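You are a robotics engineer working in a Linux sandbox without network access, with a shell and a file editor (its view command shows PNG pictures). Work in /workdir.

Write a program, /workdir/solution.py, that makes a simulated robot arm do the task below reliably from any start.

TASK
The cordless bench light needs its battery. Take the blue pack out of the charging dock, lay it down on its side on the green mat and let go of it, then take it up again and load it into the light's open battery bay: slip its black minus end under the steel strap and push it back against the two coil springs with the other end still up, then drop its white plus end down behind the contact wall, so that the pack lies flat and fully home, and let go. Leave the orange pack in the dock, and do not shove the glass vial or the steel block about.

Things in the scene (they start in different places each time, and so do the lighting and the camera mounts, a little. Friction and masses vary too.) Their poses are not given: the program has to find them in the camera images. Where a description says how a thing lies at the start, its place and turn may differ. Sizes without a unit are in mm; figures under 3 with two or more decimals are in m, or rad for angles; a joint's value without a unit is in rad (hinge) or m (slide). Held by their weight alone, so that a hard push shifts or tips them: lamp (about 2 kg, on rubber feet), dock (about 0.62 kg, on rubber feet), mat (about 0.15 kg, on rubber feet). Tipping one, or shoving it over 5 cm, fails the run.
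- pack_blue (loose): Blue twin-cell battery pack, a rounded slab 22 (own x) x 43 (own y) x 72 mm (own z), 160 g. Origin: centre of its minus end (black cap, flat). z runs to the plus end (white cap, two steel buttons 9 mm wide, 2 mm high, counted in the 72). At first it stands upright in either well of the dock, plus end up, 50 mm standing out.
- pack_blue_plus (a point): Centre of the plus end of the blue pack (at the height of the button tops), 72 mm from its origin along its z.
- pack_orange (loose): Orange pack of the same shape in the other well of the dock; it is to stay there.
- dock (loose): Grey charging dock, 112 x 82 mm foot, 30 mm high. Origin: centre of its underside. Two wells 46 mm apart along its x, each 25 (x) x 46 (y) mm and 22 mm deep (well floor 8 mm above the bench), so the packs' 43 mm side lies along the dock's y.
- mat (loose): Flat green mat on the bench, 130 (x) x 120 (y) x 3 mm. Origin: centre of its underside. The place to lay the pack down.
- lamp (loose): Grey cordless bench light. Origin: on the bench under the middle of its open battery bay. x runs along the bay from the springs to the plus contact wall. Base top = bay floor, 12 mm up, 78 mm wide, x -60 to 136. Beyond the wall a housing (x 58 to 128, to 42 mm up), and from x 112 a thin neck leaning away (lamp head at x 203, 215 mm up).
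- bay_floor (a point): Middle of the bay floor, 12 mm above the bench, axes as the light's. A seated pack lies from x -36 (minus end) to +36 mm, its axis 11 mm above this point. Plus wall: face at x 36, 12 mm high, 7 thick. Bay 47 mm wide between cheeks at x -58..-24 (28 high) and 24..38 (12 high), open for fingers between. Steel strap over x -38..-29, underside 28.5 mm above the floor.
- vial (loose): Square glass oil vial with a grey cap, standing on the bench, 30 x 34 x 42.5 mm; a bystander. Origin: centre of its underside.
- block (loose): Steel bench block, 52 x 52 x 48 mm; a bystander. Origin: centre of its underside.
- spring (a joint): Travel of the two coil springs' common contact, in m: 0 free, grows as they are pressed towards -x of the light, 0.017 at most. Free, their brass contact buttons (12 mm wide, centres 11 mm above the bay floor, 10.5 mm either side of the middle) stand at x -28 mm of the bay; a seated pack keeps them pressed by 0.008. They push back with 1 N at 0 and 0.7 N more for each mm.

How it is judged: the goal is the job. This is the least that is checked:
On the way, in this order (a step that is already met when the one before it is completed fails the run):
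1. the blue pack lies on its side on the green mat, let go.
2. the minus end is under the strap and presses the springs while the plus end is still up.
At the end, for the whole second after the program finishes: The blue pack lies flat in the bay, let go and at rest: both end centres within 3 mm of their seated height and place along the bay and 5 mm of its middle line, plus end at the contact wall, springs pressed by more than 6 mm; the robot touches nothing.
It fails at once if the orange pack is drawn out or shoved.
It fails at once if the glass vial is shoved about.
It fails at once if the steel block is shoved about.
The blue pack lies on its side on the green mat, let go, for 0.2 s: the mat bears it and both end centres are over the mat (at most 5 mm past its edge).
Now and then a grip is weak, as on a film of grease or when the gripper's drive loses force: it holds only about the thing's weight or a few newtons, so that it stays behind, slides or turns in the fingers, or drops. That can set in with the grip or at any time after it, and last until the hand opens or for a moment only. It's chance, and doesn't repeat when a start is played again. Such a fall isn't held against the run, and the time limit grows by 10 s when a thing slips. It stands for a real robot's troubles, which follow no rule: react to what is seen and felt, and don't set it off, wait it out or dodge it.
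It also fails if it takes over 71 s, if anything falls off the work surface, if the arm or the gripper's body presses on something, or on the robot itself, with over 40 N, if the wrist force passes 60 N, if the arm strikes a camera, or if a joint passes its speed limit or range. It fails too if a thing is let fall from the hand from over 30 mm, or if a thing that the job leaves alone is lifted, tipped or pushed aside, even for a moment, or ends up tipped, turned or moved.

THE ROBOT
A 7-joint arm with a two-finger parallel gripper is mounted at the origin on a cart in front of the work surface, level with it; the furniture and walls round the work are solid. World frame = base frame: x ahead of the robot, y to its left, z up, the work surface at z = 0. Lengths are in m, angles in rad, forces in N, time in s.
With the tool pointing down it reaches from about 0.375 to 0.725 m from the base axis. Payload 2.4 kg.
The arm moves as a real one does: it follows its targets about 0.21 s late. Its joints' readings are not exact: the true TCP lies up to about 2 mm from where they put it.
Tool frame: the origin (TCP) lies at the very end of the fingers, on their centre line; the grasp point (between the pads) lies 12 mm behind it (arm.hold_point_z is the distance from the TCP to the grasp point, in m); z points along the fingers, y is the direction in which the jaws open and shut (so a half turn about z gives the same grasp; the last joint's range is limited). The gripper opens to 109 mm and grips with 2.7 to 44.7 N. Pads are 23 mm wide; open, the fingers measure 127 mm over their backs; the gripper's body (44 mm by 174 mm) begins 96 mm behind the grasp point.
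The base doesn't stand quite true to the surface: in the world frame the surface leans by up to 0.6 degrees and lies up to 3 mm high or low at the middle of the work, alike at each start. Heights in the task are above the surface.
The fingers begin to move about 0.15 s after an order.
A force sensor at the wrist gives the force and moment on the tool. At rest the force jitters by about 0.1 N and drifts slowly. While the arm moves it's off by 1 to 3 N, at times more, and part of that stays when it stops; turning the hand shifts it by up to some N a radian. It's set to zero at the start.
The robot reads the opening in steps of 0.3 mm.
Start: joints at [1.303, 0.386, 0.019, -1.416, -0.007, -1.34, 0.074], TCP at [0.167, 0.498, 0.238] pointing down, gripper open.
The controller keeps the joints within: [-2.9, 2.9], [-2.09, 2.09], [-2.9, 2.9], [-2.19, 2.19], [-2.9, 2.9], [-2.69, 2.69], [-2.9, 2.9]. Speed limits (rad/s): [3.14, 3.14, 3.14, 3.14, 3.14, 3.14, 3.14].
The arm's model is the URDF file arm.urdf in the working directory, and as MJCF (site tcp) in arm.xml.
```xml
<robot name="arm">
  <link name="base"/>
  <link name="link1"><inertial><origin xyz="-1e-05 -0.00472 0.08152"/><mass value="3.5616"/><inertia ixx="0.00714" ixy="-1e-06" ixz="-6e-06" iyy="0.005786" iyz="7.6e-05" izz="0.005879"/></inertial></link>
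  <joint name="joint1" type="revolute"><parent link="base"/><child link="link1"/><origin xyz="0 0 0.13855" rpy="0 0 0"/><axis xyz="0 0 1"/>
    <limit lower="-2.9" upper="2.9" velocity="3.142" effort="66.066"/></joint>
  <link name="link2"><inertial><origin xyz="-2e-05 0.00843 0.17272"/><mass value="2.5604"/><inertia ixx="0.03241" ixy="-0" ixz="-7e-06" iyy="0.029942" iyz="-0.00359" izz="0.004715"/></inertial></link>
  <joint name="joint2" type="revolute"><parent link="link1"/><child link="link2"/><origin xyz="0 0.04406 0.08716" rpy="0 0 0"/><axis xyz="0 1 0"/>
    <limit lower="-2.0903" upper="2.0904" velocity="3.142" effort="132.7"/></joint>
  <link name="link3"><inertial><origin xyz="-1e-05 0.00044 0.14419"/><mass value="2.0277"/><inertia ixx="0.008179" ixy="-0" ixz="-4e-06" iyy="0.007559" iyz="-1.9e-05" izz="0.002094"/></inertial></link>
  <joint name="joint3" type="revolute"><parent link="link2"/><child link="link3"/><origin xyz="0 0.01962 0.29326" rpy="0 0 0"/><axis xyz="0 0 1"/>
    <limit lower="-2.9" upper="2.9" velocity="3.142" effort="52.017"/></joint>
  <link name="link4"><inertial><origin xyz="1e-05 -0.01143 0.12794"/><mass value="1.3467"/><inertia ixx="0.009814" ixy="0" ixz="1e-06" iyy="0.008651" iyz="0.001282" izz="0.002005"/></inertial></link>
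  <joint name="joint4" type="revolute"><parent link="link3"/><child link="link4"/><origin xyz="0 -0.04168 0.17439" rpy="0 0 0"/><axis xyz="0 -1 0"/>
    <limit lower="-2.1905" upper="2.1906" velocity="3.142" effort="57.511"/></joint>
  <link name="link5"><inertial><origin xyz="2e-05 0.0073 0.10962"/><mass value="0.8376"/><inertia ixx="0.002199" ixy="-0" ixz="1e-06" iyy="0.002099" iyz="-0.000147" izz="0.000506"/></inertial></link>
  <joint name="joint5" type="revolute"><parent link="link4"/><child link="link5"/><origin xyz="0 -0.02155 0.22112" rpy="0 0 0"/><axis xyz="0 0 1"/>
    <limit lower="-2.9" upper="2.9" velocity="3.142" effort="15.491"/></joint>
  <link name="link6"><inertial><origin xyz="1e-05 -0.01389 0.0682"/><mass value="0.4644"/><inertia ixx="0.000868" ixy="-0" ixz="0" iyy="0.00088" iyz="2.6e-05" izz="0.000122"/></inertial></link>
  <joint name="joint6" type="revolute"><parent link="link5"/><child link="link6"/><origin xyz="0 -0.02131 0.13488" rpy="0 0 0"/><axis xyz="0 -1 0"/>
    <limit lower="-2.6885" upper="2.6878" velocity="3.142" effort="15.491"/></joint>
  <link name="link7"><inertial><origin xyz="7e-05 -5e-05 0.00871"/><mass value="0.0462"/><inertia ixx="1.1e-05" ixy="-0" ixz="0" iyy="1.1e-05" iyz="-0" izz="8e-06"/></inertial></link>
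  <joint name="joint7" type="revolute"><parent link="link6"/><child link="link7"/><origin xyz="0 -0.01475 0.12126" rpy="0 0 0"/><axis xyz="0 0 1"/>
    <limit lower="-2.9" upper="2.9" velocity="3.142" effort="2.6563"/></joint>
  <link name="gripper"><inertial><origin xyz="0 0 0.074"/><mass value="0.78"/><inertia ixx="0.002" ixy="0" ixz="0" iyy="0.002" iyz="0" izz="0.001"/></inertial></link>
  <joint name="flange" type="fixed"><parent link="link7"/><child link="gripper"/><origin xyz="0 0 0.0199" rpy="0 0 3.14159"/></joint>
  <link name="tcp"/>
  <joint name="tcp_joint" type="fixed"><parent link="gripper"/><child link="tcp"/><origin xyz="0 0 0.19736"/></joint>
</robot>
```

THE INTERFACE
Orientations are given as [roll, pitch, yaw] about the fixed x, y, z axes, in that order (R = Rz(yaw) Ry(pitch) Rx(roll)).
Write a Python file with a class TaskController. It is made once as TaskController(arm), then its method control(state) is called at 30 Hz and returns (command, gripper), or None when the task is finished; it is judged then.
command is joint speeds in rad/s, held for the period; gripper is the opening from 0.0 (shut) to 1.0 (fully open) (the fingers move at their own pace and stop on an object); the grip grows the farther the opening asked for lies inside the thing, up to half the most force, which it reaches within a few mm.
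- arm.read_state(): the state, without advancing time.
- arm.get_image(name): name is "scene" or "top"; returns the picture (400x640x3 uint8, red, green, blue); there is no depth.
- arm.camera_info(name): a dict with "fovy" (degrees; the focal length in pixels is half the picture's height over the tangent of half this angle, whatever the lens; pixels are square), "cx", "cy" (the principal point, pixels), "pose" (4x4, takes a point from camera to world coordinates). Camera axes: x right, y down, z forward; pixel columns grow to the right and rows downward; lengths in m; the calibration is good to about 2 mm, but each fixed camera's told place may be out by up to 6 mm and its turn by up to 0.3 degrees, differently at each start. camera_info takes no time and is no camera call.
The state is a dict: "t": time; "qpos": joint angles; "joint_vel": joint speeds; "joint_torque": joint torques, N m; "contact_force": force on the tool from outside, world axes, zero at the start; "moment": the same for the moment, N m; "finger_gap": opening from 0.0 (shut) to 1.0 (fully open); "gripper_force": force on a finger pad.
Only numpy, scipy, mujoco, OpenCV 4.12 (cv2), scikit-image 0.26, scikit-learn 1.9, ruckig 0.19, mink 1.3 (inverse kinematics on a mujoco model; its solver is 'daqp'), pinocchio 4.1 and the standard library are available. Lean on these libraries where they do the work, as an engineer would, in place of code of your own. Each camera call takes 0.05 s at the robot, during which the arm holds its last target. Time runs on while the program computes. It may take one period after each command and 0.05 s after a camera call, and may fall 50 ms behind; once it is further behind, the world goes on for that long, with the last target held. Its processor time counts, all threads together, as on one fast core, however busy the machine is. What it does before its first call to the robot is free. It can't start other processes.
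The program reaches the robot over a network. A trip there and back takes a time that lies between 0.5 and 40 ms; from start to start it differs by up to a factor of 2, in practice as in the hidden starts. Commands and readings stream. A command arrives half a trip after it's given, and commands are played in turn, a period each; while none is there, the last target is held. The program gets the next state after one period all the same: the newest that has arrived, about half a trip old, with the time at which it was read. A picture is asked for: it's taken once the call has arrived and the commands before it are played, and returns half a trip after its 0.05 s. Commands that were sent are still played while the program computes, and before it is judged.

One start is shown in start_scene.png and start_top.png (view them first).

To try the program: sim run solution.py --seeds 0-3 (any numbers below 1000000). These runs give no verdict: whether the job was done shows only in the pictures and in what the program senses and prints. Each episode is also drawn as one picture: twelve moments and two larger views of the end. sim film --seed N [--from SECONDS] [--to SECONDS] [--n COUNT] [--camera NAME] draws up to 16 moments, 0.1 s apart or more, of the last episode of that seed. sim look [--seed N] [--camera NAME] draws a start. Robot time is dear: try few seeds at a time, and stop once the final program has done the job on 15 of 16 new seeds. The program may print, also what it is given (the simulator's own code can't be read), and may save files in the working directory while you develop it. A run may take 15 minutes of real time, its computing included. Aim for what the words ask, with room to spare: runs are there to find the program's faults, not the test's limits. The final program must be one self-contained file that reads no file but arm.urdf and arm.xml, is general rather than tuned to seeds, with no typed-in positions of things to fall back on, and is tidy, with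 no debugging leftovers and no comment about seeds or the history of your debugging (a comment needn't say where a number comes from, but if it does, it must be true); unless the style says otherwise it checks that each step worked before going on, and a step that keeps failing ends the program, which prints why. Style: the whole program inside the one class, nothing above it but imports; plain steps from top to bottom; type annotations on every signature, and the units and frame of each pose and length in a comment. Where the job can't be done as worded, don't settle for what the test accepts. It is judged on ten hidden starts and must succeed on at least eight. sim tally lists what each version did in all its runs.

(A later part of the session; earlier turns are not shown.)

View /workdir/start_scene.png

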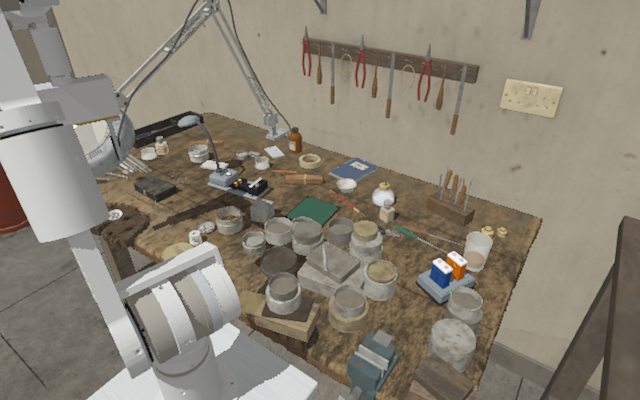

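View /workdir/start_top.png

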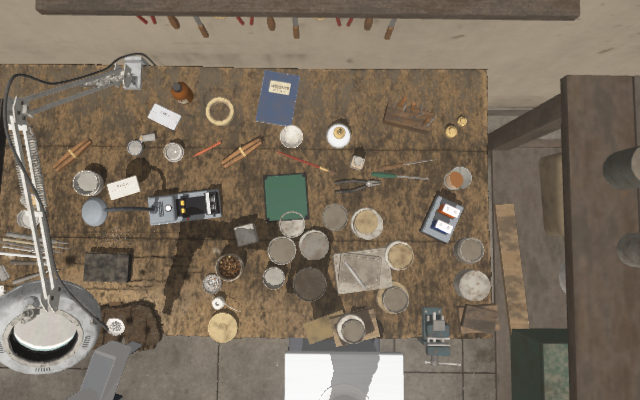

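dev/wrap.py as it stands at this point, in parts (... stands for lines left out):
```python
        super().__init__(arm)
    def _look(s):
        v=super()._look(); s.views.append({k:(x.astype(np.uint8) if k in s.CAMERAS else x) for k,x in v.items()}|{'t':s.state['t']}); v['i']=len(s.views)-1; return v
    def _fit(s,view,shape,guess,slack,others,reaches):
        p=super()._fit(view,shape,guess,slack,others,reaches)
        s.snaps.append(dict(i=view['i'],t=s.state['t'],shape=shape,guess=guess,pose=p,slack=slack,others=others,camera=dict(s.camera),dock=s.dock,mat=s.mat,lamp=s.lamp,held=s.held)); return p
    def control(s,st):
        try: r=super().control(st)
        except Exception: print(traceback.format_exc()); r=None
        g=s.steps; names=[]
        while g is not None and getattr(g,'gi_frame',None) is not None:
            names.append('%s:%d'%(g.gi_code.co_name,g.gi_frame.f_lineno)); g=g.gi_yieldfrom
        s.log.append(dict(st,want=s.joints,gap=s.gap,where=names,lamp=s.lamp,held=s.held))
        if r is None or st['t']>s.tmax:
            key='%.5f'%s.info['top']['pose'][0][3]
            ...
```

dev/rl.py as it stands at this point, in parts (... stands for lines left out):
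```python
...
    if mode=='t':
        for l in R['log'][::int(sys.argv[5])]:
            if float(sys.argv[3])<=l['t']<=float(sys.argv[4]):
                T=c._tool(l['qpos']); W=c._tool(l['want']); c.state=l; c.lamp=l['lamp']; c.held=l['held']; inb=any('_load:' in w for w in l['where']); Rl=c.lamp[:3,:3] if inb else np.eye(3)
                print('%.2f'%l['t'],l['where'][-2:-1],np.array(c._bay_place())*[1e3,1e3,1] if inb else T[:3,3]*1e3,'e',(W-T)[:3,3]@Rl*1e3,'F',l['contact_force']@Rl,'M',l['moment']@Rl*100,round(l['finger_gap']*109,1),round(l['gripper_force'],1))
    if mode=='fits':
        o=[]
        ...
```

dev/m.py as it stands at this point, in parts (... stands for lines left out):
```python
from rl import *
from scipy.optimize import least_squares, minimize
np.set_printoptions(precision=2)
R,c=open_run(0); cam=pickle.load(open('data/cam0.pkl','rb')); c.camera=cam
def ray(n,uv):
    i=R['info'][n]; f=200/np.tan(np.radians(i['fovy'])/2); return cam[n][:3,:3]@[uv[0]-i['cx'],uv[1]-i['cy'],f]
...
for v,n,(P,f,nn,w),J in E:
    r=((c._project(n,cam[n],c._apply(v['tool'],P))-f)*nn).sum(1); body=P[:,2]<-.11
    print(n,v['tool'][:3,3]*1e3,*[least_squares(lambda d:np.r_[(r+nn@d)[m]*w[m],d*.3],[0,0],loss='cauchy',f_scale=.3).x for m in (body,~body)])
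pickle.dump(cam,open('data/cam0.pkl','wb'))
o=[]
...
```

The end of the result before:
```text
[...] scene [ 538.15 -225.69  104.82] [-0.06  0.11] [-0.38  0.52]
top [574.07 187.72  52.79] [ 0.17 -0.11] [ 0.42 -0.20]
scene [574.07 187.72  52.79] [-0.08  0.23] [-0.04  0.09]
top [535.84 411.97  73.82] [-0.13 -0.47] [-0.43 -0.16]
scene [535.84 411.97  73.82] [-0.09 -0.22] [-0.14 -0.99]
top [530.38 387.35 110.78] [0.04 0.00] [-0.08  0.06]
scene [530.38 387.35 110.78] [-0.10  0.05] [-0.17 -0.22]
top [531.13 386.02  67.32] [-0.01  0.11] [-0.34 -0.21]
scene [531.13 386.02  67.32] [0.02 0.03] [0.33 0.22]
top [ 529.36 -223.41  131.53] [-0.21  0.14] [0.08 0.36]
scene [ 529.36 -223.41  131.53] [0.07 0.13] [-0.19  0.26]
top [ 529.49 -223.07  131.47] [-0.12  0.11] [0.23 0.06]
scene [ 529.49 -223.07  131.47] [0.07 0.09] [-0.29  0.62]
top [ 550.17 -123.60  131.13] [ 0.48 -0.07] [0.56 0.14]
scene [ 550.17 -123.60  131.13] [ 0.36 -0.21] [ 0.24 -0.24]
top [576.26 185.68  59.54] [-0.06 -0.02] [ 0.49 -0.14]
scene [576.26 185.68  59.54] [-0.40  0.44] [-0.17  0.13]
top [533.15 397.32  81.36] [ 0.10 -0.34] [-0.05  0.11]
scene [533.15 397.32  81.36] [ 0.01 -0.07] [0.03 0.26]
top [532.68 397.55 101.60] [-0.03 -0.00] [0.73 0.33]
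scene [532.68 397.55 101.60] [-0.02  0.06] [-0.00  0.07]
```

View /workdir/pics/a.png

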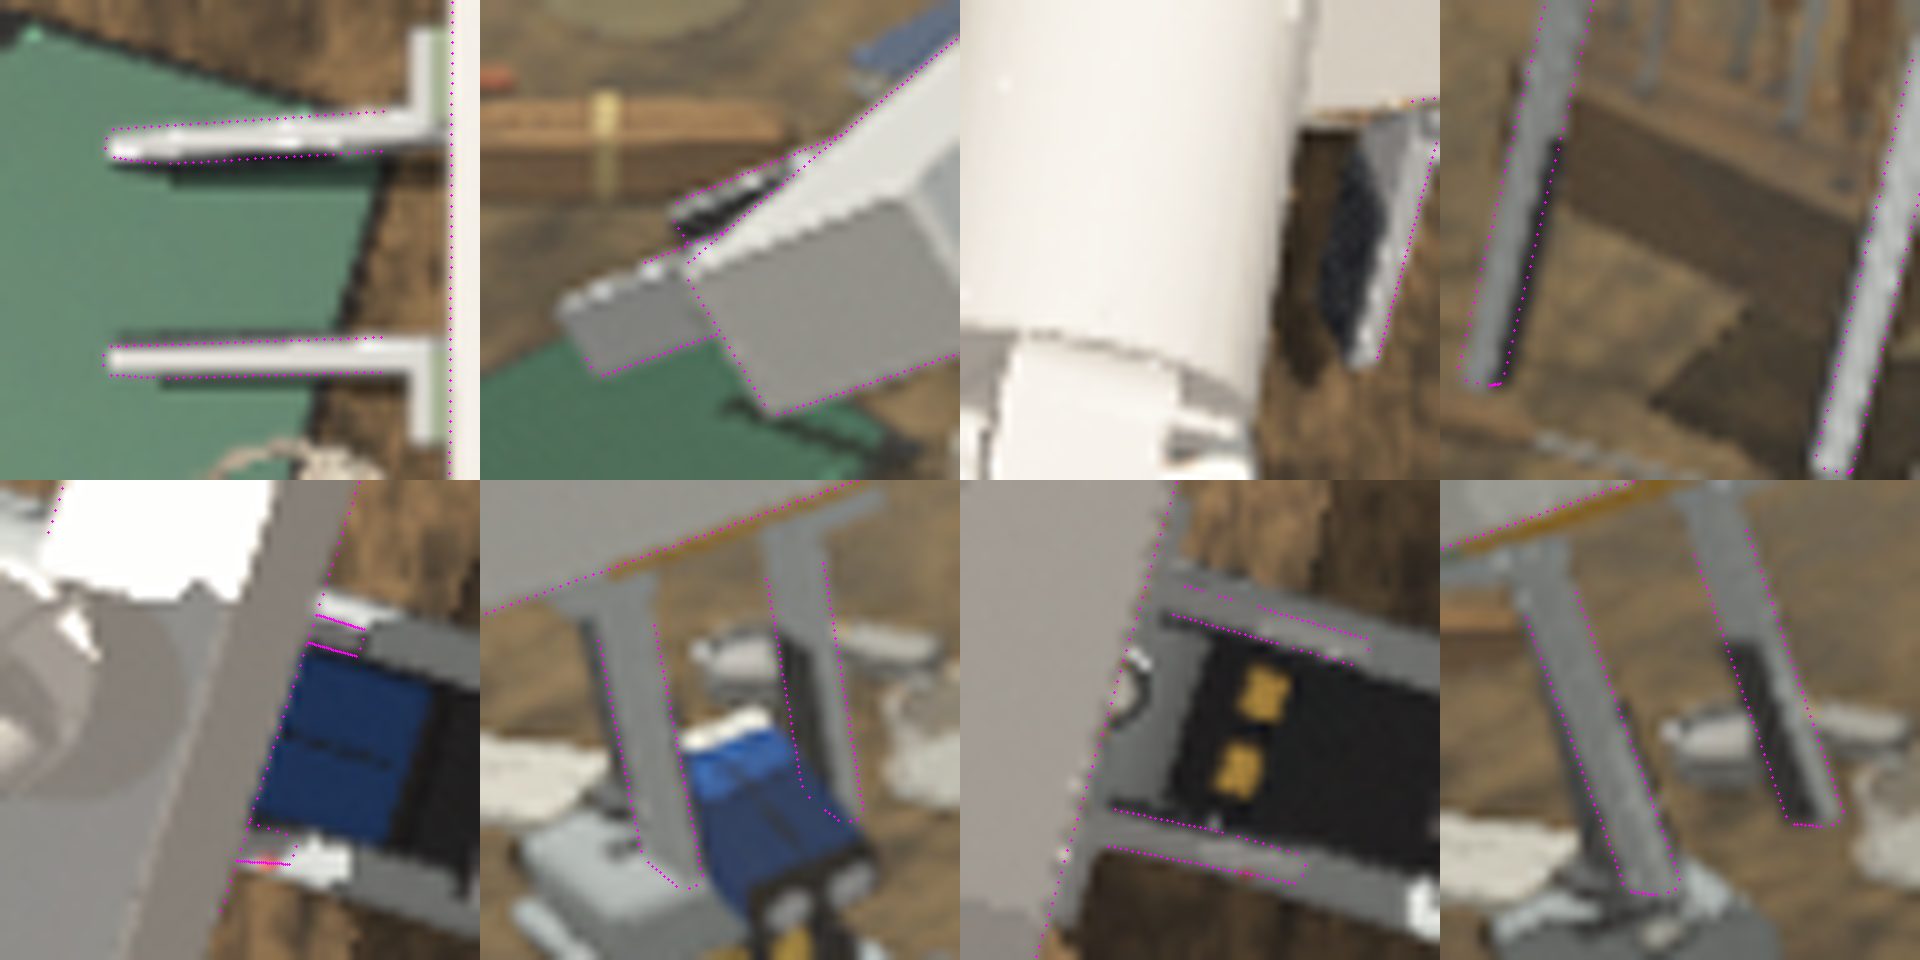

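```bash
cd /workdir; cat > dev/ed.py <<'E'
import re
def sub(s,a,b,n=1):
    assert s.count(a)>=1,a
    return s.replace(a,b) if n==0 else s.replace(a,b,n)
def span(s,a,b,new):
    i=s.index(a); j=s.index(b,i); return s[:i]+new+s[j:]
E
cat > dev/e1.py <<'E'
from ed import *
s=open('solution.py').read()
s=sub(s,'''    MAX_LEAN =''','''    LOADING_LEAN = np.radians(10)  # of the hand towards the plus end of a flat pack
    MAX_LEAN =''')
s=span(s,'    LINKS =','    def __init__','''    LINKS = {"link2": (75, 293), "link3": (60, 200), "link4": (60, 221),
             "link5": (45, 160), "link6": (30, 141)}  # half width and length in mm

    # How far a fit may move a thing along and about the world axes.
    LEVEL = np.array([0.005, 0.005, 0.0001, 0.0005, 0.0005, 0.1])
    FREE = np.array([0.004, 0.004, 0.004, 0.08, 0.08, 0.08])

''')
s=span(s,'    def __init__','    def control','''    def __init__(self, arm: Any) -> None:
        self.model = mujoco.MjModel.from_xml_path("arm.xml")
        self.config = mink.Configuration(self.model)
        self.tool_task = mink.FrameTask("tcp", "site", position_cost=1.0, orientation_cost=0.3)
        self.elbow_task = mink.PostureTask(self.model, cost=[0, 0, 3e-3, 0, 1e-3, 0, 0])
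        self.arm = arm
        self.state = arm.read_state()
        self.recent = deque([self.state], maxlen=4)  # the last few states
        self.joints = np.array(self.state["qpos"])  # where the joints are wanted
        self.trim = np.zeros(7)  # added to that, so that their readings get there
        self.sent = self.joints.copy()  # the sum of all commands so far
        self.gap = self.FULL_GAP  # the opening asked for
        self.tool_error = np.zeros(3)  # world, from the TCP by the readings to the TCP as seen
        self.home = self._tool(self.joints)  # TCP pose
        self.info = {name: arm.camera_info(name) for name in self.CAMERAS}
        self.camera = {name: np.array(self.info[name]["pose"]) for name in self.CAMERAS}  # poses
        self.hand_edges = {name: [] for name in self.CAMERAS}  # all sightings of the hand
        self.dock = self.mat = self.lamp = self.pack = np.eye(4)  # poses, set by the survey
        self.held = np.eye(4)  # pose of the gripped pack in the tool frame
        self.lamp_view = self.pack_view = {}  # the views in which these two were found
        self.pack_slack = self.FREE
        self.steps = self._job()

''')
s=sub(s,'from typing','from collections import deque\nfrom typing')
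s=sub(s,'''        self.state = state
        try:''','''        self.state = state
        self.recent.append(state)
        try:''')
s=span(s,'    def _job','    def _lay_on_mat','''    def _job(self) -> Steps:
        yield from self._survey()
        yield from self._lay_on_mat()
        for _ in range(self.TRIES):
            if not self._loading_grasps():
                yield from self._lay_on_mat()
            felt_home = False
            if (yield from self._pick(self._loading_grasps(), self._plan_hover)):
                felt_home = yield from self._load()
            yield from self._find_pack()
            if self._looks_seated() and (felt_home or (yield from self._press_down())):
                print("The pack is seated in the bay.")
                return
        raise RuntimeError("the pack would not go home in the bay")

    def _survey(self) -> Steps:
        """Shows the hand to the cameras to correct their poses, and finds the things."""
        first = self._look()
        blue = self._spots(first, "scene", "blue", 0.06, 15)  # world
        if not blue:
            raise RuntimeError("the blue pack is not to be seen")
        beside_dock = blue[0] + [0.0, 0.14, 0.06]  # world
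        show = self._hand_pose(beside_dock, self._unit([0.1, -0.35, 1.0]), [0.0, 1.0, 0.0])
        self.gap = 0.06
        yield from self._move(min(self._either_way(show), key=self._joint_travel), speed=0.6,
                              via=[*(self.home[:2, 3] + beside_dock[:2]) / 2, 0.25])
        self.lamp_view = yield from self._stop_and_look()
        self._find_dock(first)
        self._find_mat(first)
        self._find_lamp(self.lamp_view)
        self.trim = self.joints - self.arm.read_state()["qpos"]

''')
s=span(s,'    def _pick','    # ------------------------------------------------------------------ grasps','''    def _pick(self, grasps: list[np.ndarray], plan_next: Callable) -> Steps:
        """Grips and lifts the pack with the best of the grasps (TCP poses); True if it came."""
        grasp = self._choose_grasp(grasps, plan_next)
        self.held = np.linalg.inv(grasp) @ self.pack
        self.gap = self._held_width() + 0.02
        yield from self._travel(self._shifted(grasp, 0.04 * self.UP))

        # A look at the hand here takes out the errors of the cameras and of the arm.
        yield from self._stop_and_look()
        self._refit_pack()
        grasp = self.pack @ np.linalg.inv(self.held)
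        if (yield from self._move(grasp, speed=0.06, limit=5.0)):
            print("The fingers met something on the way to the pack.")
            yield from self._let_go()
            return False
        yield from self._rest()

        yield from self._set_gap(self._held_width() - 0.014, 0.05)
        self.held = np.linalg.inv(self._tool(self.state["qpos"])) @ self.pack
        self.held[1, 3] -= self._apply(self.held, self.PACK_CENTRE)[1]
        if not self._is_holding():
            print("The fingers missed the pack.")
            yield from self._let_go()
            return False

        if self._is_in_bay():
            yield from self._back_out_of_bay()
        start = self._tool(self.joints)
        stuck = yield from self._move(self._shifted(start, 0.045 * self.UP), speed=0.07, limit=7.0)
        yield from self._wait(0.25)
        if stuck or not self._is_holding():
            print("The pack did not come along.")
            if stuck:
                yield from self._lower(start)
            yield from self._let_go()
            return False
        return True

    def _set_down(self) -> Steps:
        """Carries the pack to the mat, lowers it until the mat bears it, and lets go."""
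        rest = self._plan_set_down(self.held)
        yield from self._travel(self._shifted(rest, 0.07 * self.UP), speed=0.35)
        slips = 0
        while slips < 3:
            view = yield from self._stop_and_look()
            if not self._is_holding():
                print("The pack dropped on the way to the mat.")
                yield from self._let_go()
                return
            if not self._has_slipped(view):
                break
            slips += 1
            rest = self._plan_set_down(self.held)
            yield from self._move(self._shifted(rest, 0.03 * self.UP), speed=0.12)
        if (yield from self._lower(rest)) and not slips:
            pack = self._tool(self.state["qpos"]) @ self.held
            rise = self._underside(pack) - self.mat[2, 3] - 0.003
            print("mat rise", rise)
            if abs(rise) < 0.006:
                self.mat = self._shifted(self.mat, rise * self.UP)
        yield from self._let_go(self._tool(self.joints) @ self._pose([0, 0, -0.09]))

    def _load(self) -> Steps:
        """Carries the pack to the light, loads it and lets go; True if it was felt to go home."""
        yield from self._travel(self._plan_hover(self.held), speed=0.3)
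        view = yield from self._stop_and_look()
        if not self._is_holding():
            print("The pack dropped on the way to the light.")
            yield from self._let_go()
            return False
        if self._has_slipped(view):
            yield from self._set_down()
            return False
        self._refit_lamp()
        home = ((yield from self._feel_floor()) and (yield from self._hook_under_strap())
                and (yield from self._drop_plus_end()))
        yield from self._let_go(self._in_bay(-0.03, 0.1, np.degrees(self.LOADING_LEAN)))
        return home

    def _feel_floor(self) -> Steps:
        """Touches the bay floor with the minus end in front of the cheeks, to learn its height."""
        touched = yield from self._lower(self._in_bay(-0.014, 0.0, 17))
        _, z, _ = self._bay_place(self.state["qpos"])
        print("floor", touched, z)
        if not touched or abs(z) > 0.005:
            print("The bay floor was not felt where it should be.")
            return False
        self.lamp = self._shifted(self.lamp, z * self.UP)
        self._refit_lamp()
        return True

    def _hook_under_strap(self) -> Steps:
        """Slides the minus end under the strap and against the springs, with the plus end up."""
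        for _ in range(3):
            yield from self._move(self._in_bay(-0.015, 0.002, 16.5), speed=0.03)
            yield from self._rest()
            self._zero_force()

            def far_enough_or_wrong() -> bool:
                by_joints, by_springs = self._depths()
                return (by_joints + by_springs) / 2 < -0.0368 or abs(by_joints - by_springs) > 0.0045
            yield from self._move(self._in_bay(-0.048, 0.0015, 11), speed=0.012,
                                  until=far_enough_or_wrong)
            yield from self._wait(0.2)
            by_joints, by_springs = self._depths()
            print("push", by_joints, by_springs, self._force())
            if (by_joints + by_springs) / 2 < -0.0365 and abs(by_joints - by_springs) < 0.0045:
                return True
            if by_springs > by_joints:
                print("The pack slid in the fingers as it met the springs.")
                return False

            # Blocked: the moment about the vertical tells which cheek is in the way.
            print("The minus end was blocked.")
            aside = 0.0025 * np.sign(self._moment()[2])  # lamp y
            yield from self._move(self._in_bay(-0.015, 0.002, 16.5), speed=0.03)
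            self.lamp = self.lamp @ self._pose([0, aside, 0])
        return False

    def _drop_plus_end(self) -> Steps:
        """Lowers the plus end behind the wall, and eases off until the wall holds the springs."""
        def force() -> np.ndarray:  # lamp axes
            return self._force() @ self.lamp[:3, :3]

        def wrong() -> bool:
            return force()[2] > 6.5 or force()[0] < 4.5
        x, _, _ = self._bay_place(self.joints)
        yield from self._move(self._in_bay(x, 0.001, 0), speed=0.007, until=wrong)
        yield from self._move(self._in_bay(x, -0.007, -0.4), speed=0.007, until=wrong)
        yield from self._wait(0.1)
        _, z, tilt = self._bay_place(self.state["qpos"])
        print("down", z, tilt, force())
        if z > 0.0025 or tilt > 1.5 or force()[0] < 4.5:
            print("The plus end did not go down as it should.")
            return False
        _, z, tilt = self._bay_place(self.joints)
        yield from self._move(self._in_bay(x + 0.014, z + 0.002, tilt), speed=0.012,
                              until=lambda: force()[0] < 3.0)
        x, _, _ = self._bay_place(self.state["qpos"])
        print("wall", x, force())
        return force()[0] < 3.5 and x < -0.032

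    def _press_down(self) -> Steps:
        """Presses on the pack near its plus end; True if its top is then at the seated height."""
        top = self._apply(self.lamp, [0.018, 0, self.BAY_FLOOR + self.PACK_SIZE[0]])  # world
        pose = min(self._either_way(self._hand_pose(top, self.UP, self.lamp[:3, 1])),
                   key=self._joint_travel)
        self.gap = 0.012
        yield from self._travel(self._shifted(pose, 0.03 * self.UP))
        yield from self._lower(self._shifted(pose, 0.005 * self.UP), press=8.0, depth=0.016)
        yield from self._wait(0.2)
        proud = self._tool(self.state["qpos"])[2, 3] - top[2]
        print("proud", proud)
        yield from self._move(self._shifted(pose, 0.1 * self.UP), speed=0.2)
        if abs(proud) > 0.0025:
            print("The pack is not flat in the bay.")
            self.gap = 0.06
            yield from self._find_pack()
        return abs(proud) <= 0.0025

    def _back_out_of_bay(self) -> Steps:
        """Draws a gripped pack out from under the strap, plus end first."""
        x, z, tilt = self._bay_place(self.joints)
        if x < -0.018:
            if tilt < 9:
                yield from self._move(self._in_bay(x - 0.006, z + 0.001, 12), speed=0.012)
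            yield from self._move(self._in_bay(-0.013, z + 0.002, 17), speed=0.025)
            yield from self._wait(0.2)

    def _lower(self, rest: np.ndarray, press: float = 1.5, depth: float = 0.007) -> Steps:
        """Lowers the TCP to a pose, and up to depth below it, until it bears on something with
        the force press; True if it did."""
        yield from self._move(self._shifted(rest, 0.006 * self.UP), speed=0.08, limit=4.5)
        yield from self._wait(0.3)
        self._zero_force()
        return (yield from self._move(self._shifted(rest, -depth * self.UP), speed=0.008,
                                      until=lambda: self._force()[2] > press))

    def _let_go(self, away: Optional[np.ndarray] = None) -> Steps:
        """Opens the fingers and withdraws the TCP to a pose, or else straight up."""
        yield from self._wait(0.1)
        yield from self._set_gap(self._held_width() + 0.02, 0.08)
        if away is None:
            away = self._tool(self.joints)
            away[2, 3] = max(away[2, 3] + 0.02, self.CLEAR_HEIGHT + 0.02)
        yield from self._move(away, speed=0.2)

''')
s=span(s,'    def _flat_grasps','    def _choose_grasp','''    def _flat_grasps(self) -> list[np.ndarray]:
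        """TCP poses across a lying pack; in the bay, in the gap between the cheeks.
        The hand stays nearly upright, which keeps the wrist out of the things beyond the light."""
        along = 0.004  # pack z of the grasp point, from the centre
        if self._is_in_bay():
            centre = self._ends(self.lamp).mean(axis=0)  # lamp frame
            along = np.clip(along, -0.005 - centre[0], 0.01 - centre[0])
        pitch = np.arcsin(self.pack[2, 2])
        lean = pitch + np.clip(self.LOADING_LEAN - pitch, -0.2, 0.2)  # from the pack's normal
        up = self.pack[:3, 0] * np.sign(self.pack[2, 0])
        back = np.cos(lean) * up + np.sin(lean) * self.pack[:3, 2]
        height = 0.003 + 0.0115 * (np.cos(lean) + abs(np.sin(lean)))  # above the pack's underside
        point = self._apply(self.pack, self.PACK_CENTRE + [0, 0, along]) + (height - 0.011) * up
        return [self._hand_pose(point - self.arm.hold_point_z * back, back, self.pack[:3, 1])]

    def _loading_grasps(self) -> list[np.ndarray]:
        """Those of the flat grasps that leave the hand room at the light while loading."""
        def fits(grasp: np.ndarray) -> bool:
            tool = np.linalg.inv(self.pack) @ grasp  # pack frame
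            along = self._apply(tool, [0, 0, -self.arm.hold_point_z])[2]
            return 0.035 < along < 0.045 and abs(np.arcsin(-tool[2, 2]) - self.LOADING_LEAN) < 0.05
        return list(filter(fits, self._flat_grasps())) if self._is_flat() else []

''')
s=sub(s,'''                    options.append((np.abs(joints[2] - joints[0]).max(), pose))''','''                    loaded, empty = np.abs([joints[2] - joints[0], joints[0] - self.joints]).max(1)
                    options.append((loaded + 0.3 * empty, pose))''')
s=sub(s,'"YZ"[::-1]','"ZY"')
s=sub(s,'''            below_centre = np.abs(pack[2, :3]) @ self.PACK_SIZE / 2
            pose[:3, 3] = (self.mat[:3, 3] + (0.003 + below_centre) * self.UP
                           - self._apply(pack, self.PACK_CENTRE))
            pose[2, 3] = max(pose[2, 3], self.mat[2, 3] + 0.003 + 0.0115 * abs(np.sin(lean)))
''','''            lowest = min(self._underside(pack), -0.0115 * abs(np.sin(lean)))  # pack or fingertip
            pose[:3, 3] = self.mat[:3, 3] - [*self._apply(pack, self.PACK_CENTRE)[:2], lowest - 0.003]
''')
s=sub(s,'self._in_bay(-0.014, 0.04, 18, held)','self._in_bay(-0.01, 0.042, 8, held)')
s=span(s,'    def _in_bay','    # ------------------------------------------------------------------ checks','''    def _in_bay(self, x: float, z: float, tilt: float,
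                held: Optional[np.ndarray] = None) -> np.ndarray:
        """TCP pose that holds the pack at _pack_in_bay(x, z, tilt), either face up."""
        held = self.held if held is None else held
        face_up = self._pose([0, 0, 0], [0, 0, np.pi if held[2, 0] > 0 else 0])
        return self._pack_in_bay(x, z, tilt) @ face_up @ np.linalg.inv(held)

    def _pack_in_bay(self, x: float, z: float, tilt: float) -> np.ndarray:
        """Pose of the pack with the lower edge of its minus end at lamp x and z above the bay
        floor, and its plus end up by tilt degrees."""
        edge = self._pose([x, 0, self.BAY_FLOOR + z], [0, np.radians(90 - tilt), 0])  # lamp frame
        return self.lamp @ edge @ self._pose([-self.PACK_SIZE[0] / 2, 0, 0], [0, 0, np.pi])

    def _bay_place(self, joints: np.ndarray) -> tuple[float, float, float]:
        """The x, z and tilt of _pack_in_bay at which joint angles put the held pack."""
        pack = np.linalg.inv(self.lamp) @ self._tool(joints) @ self.held  # lamp frame
        edge = self._apply(pack, [-self.PACK_SIZE[0] / 2 * np.sign(pack[2, 0]), 0, 0])
        return edge[0], edge[2] - self.BAY_FLOOR, np.degrees(np.arcsin(pack[2, 2]))

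    def _depths(self) -> tuple[float, float]:
        """Lamp x of the minus end's lower edge by the joints, and by the springs' force."""
        x, z, tilt = self._bay_place(self.state["qpos"])
        push = self._force() @ self.lamp[:3, 0]
        meets = -0.028 + (0.017 - z) * np.tan(np.radians(tilt))  # the top of the free contacts
        if push < 1.5:
            return x, max(x, meets)
        return x, meets - (push - 1.0) / 700

''')
s=span(s,'    def _can_load','    def _held_width','''    def _looks_seated(self) -> bool:
        seated = [[-0.036, 0, 0.023], [0.036, 0, 0.023]]  # lamp frame
        off = np.abs(self._ends(self.lamp) - seated)
        print("ends", (self._ends(self.lamp) - seated).round(4) * 1e3)
        return self._is_flat() and np.all(off < [0.0035, 0.005, 0.009])

    def _underside(self, pack: np.ndarray) -> float:
        """World z of the lowest point of the pack at a pose."""
        return self._apply(pack, self.PACK_CENTRE)[2] - np.abs(pack[2, :3]) @ self.PACK_SIZE / 2

''')
s=sub(s,'''    def _held_width(self) -> float:
''','''    def _held_width(self) -> float:
        """The pack's size between the pads."""
''')
s=span(s,'    def _has_slipped','    def _fixtures','''    def _has_slipped(self, view: dict) -> bool:
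        """Whether the pack is seen to have moved in the fingers; if so, notes where it is now."""
        tool = view["tool"]

        def best_near(pack: np.ndarray, degrees: range, slide: float, step: float) -> tuple:
            pivot = self._apply(tool, [0, 0, -self.arm.hold_point_z])  # world
            poses = [self._turned(pack, pivot, np.radians(turn) * tool[:3, 1]) for turn in degrees]
            slides = self._grid(slide, step)[:, :2] @ tool[:3, [0, 2]].T  # world
            return self._search(view, self.PACK, poses, slides, [])
        _, as_gripped, _ = best_near(tool @ self.held, range(-3, 4, 3), 0.002, 0.001)
        seen, _, _ = best_near(tool @ self.held, range(-120, 121, 10), 0.024, 0.004)
        seen, score, share = best_near(seen, range(-9, 10, 3), 0.0045, 0.0015)
        print("slip?", round(as_gripped / score, 3), round(share, 3))
        if as_gripped > 0.88 * score:
            return False
        print("The pack has slipped in the fingers.")
        self.held = np.linalg.inv(tool) @ seen
        return True

    # ------------------------------------------------------------------ finding things

    def _find_dock(self, view: dict) -> None:
        packs = self.DOCKED_BLUE + self.DOCKED_ORANGE
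        blue = self._spots(view, "scene", "blue", 0.06, 15)[0]  # world
        poses = self._all_round(np.array([0.023, 0, 0.06]), blue, np.eye(3), 10)
        dock, _, share = self._search(view, packs, poses, self._grid(0.02, 0.004), [])
        if share < 0.4:
            raise RuntimeError("the dock with its two packs was not found")
        dock, _, _ = self._search(view, packs, self._yawed(dock, 8, 2), self._grid(0.005, 0.001), [])
        any_height = self.LEVEL + [0, 0, 0.003, 0, 0, 0]
        self.dock = self._fit(view, packs, dock, any_height, [(self.DOCK, dock)])
        self.pack = self.dock @ self._pose(self.WELL)
        self.pack_view, self.pack_slack = view, np.array([0.003] * 3 + [0.001, 0.001, 0.005])

    def _find_mat(self, view: dict) -> None:
        spots = self._spots(view, "top", "green", self.dock[2, 3] + 0.003, 600)
        if not spots:
            raise RuntimeError("the mat was not found")
        poses = self._all_round(np.array([0, 0, 0.003]), spots[0], np.eye(3), 6)[:30]
        mat, _, _ = self._search(view, self.MAT, poses, self._grid(0.004, 0.002), [], ("top",))
        self.mat = self._fit(view, self.MAT, mat, self.LEVEL, [], ("top",))

    def _find_lamp(self, view: dict) -> None:
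        contact = np.array([0.0395, 0.0105, 0.024])  # lamp frame
        spots = self._spots(view, "top", "brass", self.dock[2, 3] + contact[2], 5)[:12]
        poses = [pose for spot in spots for pose in self._all_round(contact, spot, np.eye(3), 10)]
        if not poses:
            raise RuntimeError("the light was not found")
        self.lamp, _, _ = self._search(view, self.LAMP[1:], poses, np.zeros((1, 3)), [], ("top",))
        self._refit_lamp(16)

    def _refit_lamp(self, degrees: float = 0) -> None:
        """Fits the light's pose anew, turning it by up to some degrees."""
        view, shifts = self.lamp_view, self._grid(0.012, 0.0015)
        lamp, _, share = self._search(view, self.LAMP[1:], self._yawed(self.lamp, degrees, 2),
                                      shifts, [], ("top",))
        if share < 0.5:
            raise RuntimeError("the light was not found")
        self.lamp = self._fit(view, self.LAMP, lamp, self.LEVEL, [(self.LAMP_WALLS, lamp)], ("top",))

    def _find_pack(self) -> Steps:
        """Looks for the loose pack from here, and if need be with the arm out of the way."""
        view = yield from self._stop_and_look()
        if self._locate_pack(view, 0.72):
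            return
        lookout = self._shifted(self.home, self.home[:3, 3] * [-0.2, -0.2, 0])
        yield from self._travel(min(self._either_way(lookout), key=self._joint_travel), speed=0.6)
        yield from self._rest()
        if not self._locate_pack(self._look(), 0.3):
            raise RuntimeError("the blue pack is not to be seen")

    def _locate_pack(self, view: dict, least_share: float) -> bool:
        """Sets the pack's pose, if at least that share of it is seen in the right colours."""
        def search(poses: list[np.ndarray], shifts: np.ndarray) -> tuple:
            return self._search(view, self.PACK, poses, shifts, self._fixtures())

        # In its well, or in the bay: behind the wall, or with the plus end resting on the wall.
        places = [self.dock @ self._pose(self.WELL)]
        places += [self._pack_in_bay(-0.036, 0, tilt) for tilt in (0, 3, 6)]
        places += [self._pack_in_bay(x, 0, np.degrees(np.arctan2(0.012, 0.036 - x)))
                   for x in np.arange(-0.033, 0.0, 0.003)]
        finds = [(*search(places, self._grid(0.0015, 0.0015)), self.LEVEL)]

        # Level on one of its faces, or else lying askew on something.
        level, raised = self._resting_poses(view, 0.0), self._resting_poses(view, 0.018)
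        if level and finds[0][2] < 0.85:
            pack, _, _ = search(level, self._grid(0.015, 0.005))
            finds.append((*search(self._yawed(pack, 12, 4), self._grid(0.005, 0.001)), self.LEVEL))
        if level and max(find[2] for find in finds) < 0.85:
            pack, _, _ = search([finds[1][0]] + raised, self._grid(0.015, 0.005))
            shifts = np.vstack([self._grid(0.004, 0.002) + [0, 0, z] for z in (0, -0.003, 0.003)])
            for step in (0.2, 0.14, 0.07):
                turns = np.vstack([self._grid(step, step) + [0, 0, z] for z in (0, -step, step)])
                centre = self._apply(pack, self.PACK_CENTRE)
                pack, score, share = search([self._turned(pack, centre, t) for t in turns], shifts)
            finds.append((pack, score, share, self.FREE))

        # The plainest of these that explains the pictures about as well as any.
        best = max(find[1] for find in finds)
        pack, _, share, slack = next(find for find in finds if find[1] >= best - 0.15 * abs(best))
        print("finds", [(round(f[1]), round(f[2], 2)) for f in finds])
        if share < least_share or best < 10:
            return False
        self.pack, self.pack_view, self.pack_slack = pack, view, slack
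        self._refit_pack()
        return True

    def _resting_poses(self, view: dict, lift: float) -> list[np.ndarray]:
        """Poses of the pack on each of its faces, lift above the mat or bench, where blue shows."""
        name = "top" if self._spots(view, "top", "blue", 0.0, 100) else "scene"
        poses = []
        for rest in Rotation.from_euler("xy", [[0, 90], [90, 0], [0, 0], [180, 0]], True).as_matrix():
            z = self.mat[2, 3] + lift + np.abs(rest[2]) @ self.PACK_SIZE / 2  # world, the centre
            for spot in self._spots(view, name, "blue", z, 15)[:1]:
                on_mat = np.all(np.abs(self._apply(np.linalg.inv(self.mat), spot)[:2]) < 0.07)
                poses += self._all_round(self.PACK_CENTRE, spot + 0.003 * on_mat * self.UP, rest, 20)
        return poses

    def _refit_pack(self) -> None:
        from_above = self._is_flat() and self.pack_slack is self.LEVEL
        self.pack = self._fit(self.pack_view, self.PACK, self.pack, self.pack_slack,
                              self._fixtures(), ("top",) if from_above else self.CAMERAS)

''')
s=span(s,'    def _look','    def _project','''    def _look(self) -> dict:
        """A view: both pictures, and where the robot's parts are in them."""
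        view = {"top": self.arm.get_image("top").astype(np.float32)}
        state = self.arm.read_state()
        view["scene"] = self.arm.get_image("scene").astype(np.float32)
        view["tool"] = self._tool(state["qpos"])
        view["links"] = [([(-half, half, -half, half, -half, length, 0, "grey")],
                          self.config.get_transform_frame_to_world(link, "body").as_matrix())
                         for link, (half, length) in self.LINKS.items()]
        pad = state["finger_gap"] * self.FULL_GAP * 500  # mm, tool y
        view["hand"] = [(-22.2, 22.2, -86.8, 86.8, -198.2, -116.1, 0, "grey"),
                        (-12.2, 12.2, pad + 2.8, pad + 9.9, -96, -1.2, 0, "grey"),
                        (-12.2, 12.2, -pad - 9.9, -pad - 2.8, -96, -1.2, 0, "grey")]
        slides = [(-15, 15, -pad - 35, pad + 35, -110, -92, 0, "grey")]
        view["links"].append((slides, view["tool"]))
        return view

    def _stop_and_look(self) -> Steps:
        """Takes a view at rest. The hand's outline in it corrects the cameras' poses, and what is
        then left over is the error of the joint readings at this place."""
        yield from self._rest()
        view = self._look()
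        by_readings = self._shifted(view["tool"], -self.tool_error)
        others = view["links"] + [(self.PACK, view["tool"] @ self.held)] * int(self._is_holding())
        for name in self.CAMERAS:
            self._correct_camera(name, view, by_readings, others)
        view["tool"] = self._fit(view, view["hand"], by_readings,
                                 np.array([0.0005] * 3 + [0.0001] * 3), others)
        self.tool_error = view["tool"][:3, 3] - by_readings[:3, 3]
        return view

    def _correct_camera(self, name: str, view: dict, tool: np.ndarray, others: Placed) -> None:
        """Fits a camera's pose to the hand at the TCP pose tool, and to all earlier sightings."""
        told, earlier = np.array(self.info[name]["pose"]), self.hand_edges[name]
        slack = np.array([0.0015] * 3 + [0.0012] * 3)
        for reach in (2.5, 1.5) if earlier else (8.0, 2.0, 1.5):  # pixels
            points, *rest = self._edges(view, name, view["hand"], tool, others, reach)
            sightings = earlier + [(self._apply(tool, points), *rest)]
            edges = tuple(np.concatenate(part) for part in zip(*sightings))
            change = self._least_squares(lambda change: self._misfit(
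                name, told @ self._pose(change[:3], change[3:]), np.eye(4), edges), slack)
            self.camera[name] = told @ self._pose(change[:3], change[3:])
        self.hand_edges[name] = sightings

''')
s=sub(s,'''cameras: tuple = CAMERAS) -> tuple[np.ndarray, float]:
        """Of all poses with all shifts (world), the one at which the shape's colours match best,
        and the share of its visible surface that matches."""''','''cameras: tuple = CAMERAS) -> tuple[np.ndarray, float, float]:
        """Of all poses with all shifts (world), the one at which the shape's colours match best,
        with its score and the share of its visible surface that matches."""''')
s=sub(s,'best = (-np.inf, poses[0], 0.0)','best = (poses[0], -np.inf, 0.0)')
s=span(s,'            if matched[i] - 0.5','    def _edges','''            score = matched[i] - 0.5 * total
            if score > best[1]:
                best = (self._shifted(pose, shifts[i]), score, matched[i] / total)
        return best

    def _fit(self, view: dict, shape: list, guess: np.ndarray, slack: np.ndarray,
             others: Placed, cameras: tuple = CAMERAS) -> np.ndarray:
        """The pose near the guess at which the shape's outline lies on the pictures' edges.
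        slack is how far the guess may be off along and about the world axes."""
        middle = self._apply(guess, self._bounds(shape).mean(axis=(0, 2)))  # world
        others = others + view["links"] + [(view["hand"], view["tool"])] * (shape != view["hand"])

        def changed(change: np.ndarray) -> np.ndarray:
            return self._shifted(self._turned(guess, middle, change[3:]), change[:3])
        pose = guess
        for reach in (2.0, 1.5, 1.0):  # pixels
            edges = {name: self._edges(view, name, shape, pose, others, reach) for name in cameras}
            pose = changed(self._least_squares(lambda change: np.concatenate(
                [self._misfit(name, self.camera[name], changed(change), edges[name])
                 for name in cameras]), slack))
        return pose

''')
s=span(s,'    def _move','        first, last','''    def _move(self, goal: np.ndarray, speed: float, via: Any = (), limit: float = np.inf,
              until: Callable[[], bool] = lambda: False) -> Steps:
        """Takes the TCP to a pose, on a straight line or on a curve drawn towards the via points
        (world). Returns True if it stops short: once until holds, or on a knock, when the force
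        changes by more than limit."""
''')
s=span(s,'        request.max_velocity','        ruckig.Ruckig','''        request.max_velocity = [min(speed / length, 2.3 / swing, 2.5)]
        request.max_acceleration = [min(0.9 / length, 4.5 / swing, 4 * request.max_velocity[0])]
        request.max_jerk = [6 * request.max_acceleration[0]]
''')
s=sub(s,'unloaded = self._force()','before = self._force()')
s=sub(s,'''self._force() - unloaded) > limit:
                yield self.state["qpos"]
                return True
''','''self._force() - before) > limit:
                yield np.array(self.state["qpos"])
                return True
            if until():
                return True
''')
s=span(s,'    def _settle','    def _wait','''    def _rest(self) -> Steps:
        """Waits until the TCP has come to rest."""
        yield from self._wait(0.45)
        for _ in range(20):
            moved = self._tool(self.recent[-1]["qpos"]) - self._tool(self.recent[0]["qpos"])
            if np.linalg.norm(moved[:3, 3]) < 0.0004:
                return
            yield self.joints

''')
s=span(s,'    def _force','    def _tool','''    def _zero_force(self) -> None:
        self.zero = self._wrench(4)

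    def _force(self) -> np.ndarray:
        """The force on the tool since it was last zeroed, world axes."""
        return (self._wrench(2) - self.zero)[:3]

    def _moment(self) -> np.ndarray:
        """The moment on the tool since it was last zeroed, N m, world axes."""
        return (self._wrench(2) - self.zero)[3:]

    def _wrench(self, count: int) -> np.ndarray:
        """Force and moment as read, world axes, averaged over the last few states."""
        states = list(self.recent)[-count:]
        return np.mean([np.r_[state["contact_force"], state["moment"]] for state in states], axis=0)

''')
s=sub(s,'''        self.gap = self.FULL_GAP  #''','''        self.zero = np.zeros(6)  # force and moment that count as none
        self.gap = self.FULL_GAP  #''')
s=sub(s,'''        return self.config.get_transform_frame_to_world("tcp", "site").as_matrix()''','''        pose = self.config.get_transform_frame_to_world("tcp", "site").as_matrix()
        return self._shifted(pose, self.tool_error)''')
s=sub(s,'mink.SE3.from_matrix(pose)','mink.SE3.from_matrix(self._shifted(pose, -self.tool_error))')
s=sub(s,'''    def _turned_about(self, own: np.ndarray, world: np.ndarray, rest: np.ndarray,
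                      step''','''    def _all_round(self, own: np.ndarray, world: np.ndarray, rest: np.ndarray,
                   step''')
s=sub(s,'''    @staticmethod
    def _pose(''','''    def _yawed(self, pose: np.ndarray, most: float, step: float) -> list[np.ndarray]:
        """A pose turned either way about the vertical through its origin, in steps (degrees)."""
        return [self._turned(pose, pose[:3, 3], yaw * self.UP)
                for yaw in np.radians(np.arange(-most, most + step / 2, step))]

    def _turned(self, pose: np.ndarray, pivot: np.ndarray, turn: np.ndarray) -> np.ndarray:
        """A pose turned about a pivot by a rotation vector, both in the world."""
        return self._pose(pivot, turn) @ self._shifted(pose, -pivot)

    @staticmethod
    def _pose(''')
s=sub(s,'''        return self._pose(shift) @ pose''','''        pose = pose.copy()
        pose[:3, 3] += shift
        return pose''')
s=sub(s,'''    def _shifted(self, pose''','''    @staticmethod
    def _shifted(pose''')
s=sub(s,'search(self._yawed(pack, 12, 4), self._grid(0.005, 0.001))','search(self._yawed(pack, 12, 4), self._grid(0.012, 0.0015))')
open('solution.py','w').write(s)
w=open('dev/wrap.py').read()
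w=w.replace('slack,others,reaches):','slack,others,*a):').replace('slack,others,reaches)','slack,others,*a)').replace("        s.snaps.append","        if shape is view['hand']: s.views[view['i']].update(tool=p,err=s.tool_error,camera=dict(s.camera),held=s.held,lamp=s.lamp,mat=s.mat,dock=s.dock,holding=s._is_holding()); return p\n        s.snaps.append").replace("held=s.held))\n        if r","held=s.held,err=s.tool_error,zero=s.zero))\n        if r")
open('dev/wrap.py','w').write(w)
r=open('dev/rl.py').read()
r=r.replace("T=c._tool(l['qpos']); W","c.tool_error=l['err']; T=c._tool(l['qpos']); W").replace("c._bay_place()","c._bay_place(l['qpos'])")
open('dev/rl.py','w').write(r)
E
python dev/e1.py; cp data/r0.pkl data/rold.pkl; cat > dev/m.py <<'E'
from rl import *
R,c=open_run('old'); c.camera=pickle.load(open('data/cam0.pkl','rb'))
V=R['views']
t=time.time(); c._find_dock(V[0]); c._find_mat(V[0]); c.lamp_view=V[1]; c._find_lamp(V[1]); print(time.time()-t,fmt(c.dock),fmt(c.mat),fmt(c.lamp))
for i in (0,4,7,9):
    t=time.time(); print(i,c._locate_pack(V[i],.5),fmt(c.pack),c._ends(c.lamp).ravel()*1e3,round(time.time()-t,2),len(c._loading_grasps()))
    if i: print(c._reach(c._choose_grasp(c._flat_grasps(),c._plan_hover)))
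for i,tt in ((3,10.5),(6,23.6)):
    H=[l for l in R['log'] if l['t']>tt][0]['held']
    for d,a in (([0,0,0],0),([0,0,.005],0),([.005,0,0],0),([0,0,.008],0),([0,0,0],8),([0,0,0],-8),([0,0,0],15),([0,0,0],-15)):
        c.held=c._pose(d)@c._turned(H,np.array([0,0,-.012]),np.radians([0,a,0])); print(i,d,a,end=' '); t=time.time(); c._has_slipped(V[i])
    print(time.time()-t)
E
OMP_NUM_THREADS=1 python dev/m.py
```

```text
0.6136384010314941 (array([ 513.7, -227.4,    2.7]), array([9.1])) (array([570.5, 188.4,  -1.5]), array([163.9])) (array([529.4, 389.7,  -1.6]), array([73.1]))
share 0.902770483318422
0 True (array([ 536.6, -223.5,   10.8]), array([9.4])) [-584.5 -185.3   12.4 -584.5 -185.3   84.4] 0.43 1
share 0.8844529643429765
4 True (array([566.4, 224.4,  16.2]), array([11.1])) [-147.4  -83.5   17.8 -210.9 -117.4   17.8] 0.49 1
[ 0.2  0.8  0.0 -1.5  0.3 -0.9  1.4]
share 0.759454820492534
7 True (array([517.2, 355.0,  37.0]), array([-69.0])) [-36.7   1.6  38.6  34.1  -2.1  26.4] 0.47 1
[ 0.8  1.1 -0.0 -0.7 -0.3 -1.6  2.8]
share 0.8518369953239645
9 True (array([521.1, 365.4,  29.4]), array([-1.5])) [-25.6   0.9  31.0  46.2  -0.0  35.9] 0.59 0
[ 0.9  0.9 -0.0 -1.1 -0.3 -1.2 -0.3]
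Traceback (most recent call last):
  File "/workdir/dev/e1.py", line 612, in <module>
    s=sub(s,'search(self._yawed(pack, 12, 4), self._grid(0.005, 0.001))','search(self._yawed(pack, 12, 4), self._grid(0.012, 0.0015))')
  File "/workdir/dev/ed.py", line 3, in sub
    assert s.count(a)>=1,a
           ^^^^^^^^^^^^^
AssertionError: search(self._yawed(pack, 12, 4), self._grid(0.005, 0.001))
Traceback (most recent call last):
  File "/workdir/dev/m.py", line 11, in <module>
    c.held=c._pose(d)@c._turned(H,np.array([0,0,-.012]),np.radians([0,a,0])); print(i,d,a,end=' '); t=time.time(); c._has_slipped(V[i])
                      ^^^^^^^^^
AttributeError: 'TaskController' object has no attribute '_turned'
```

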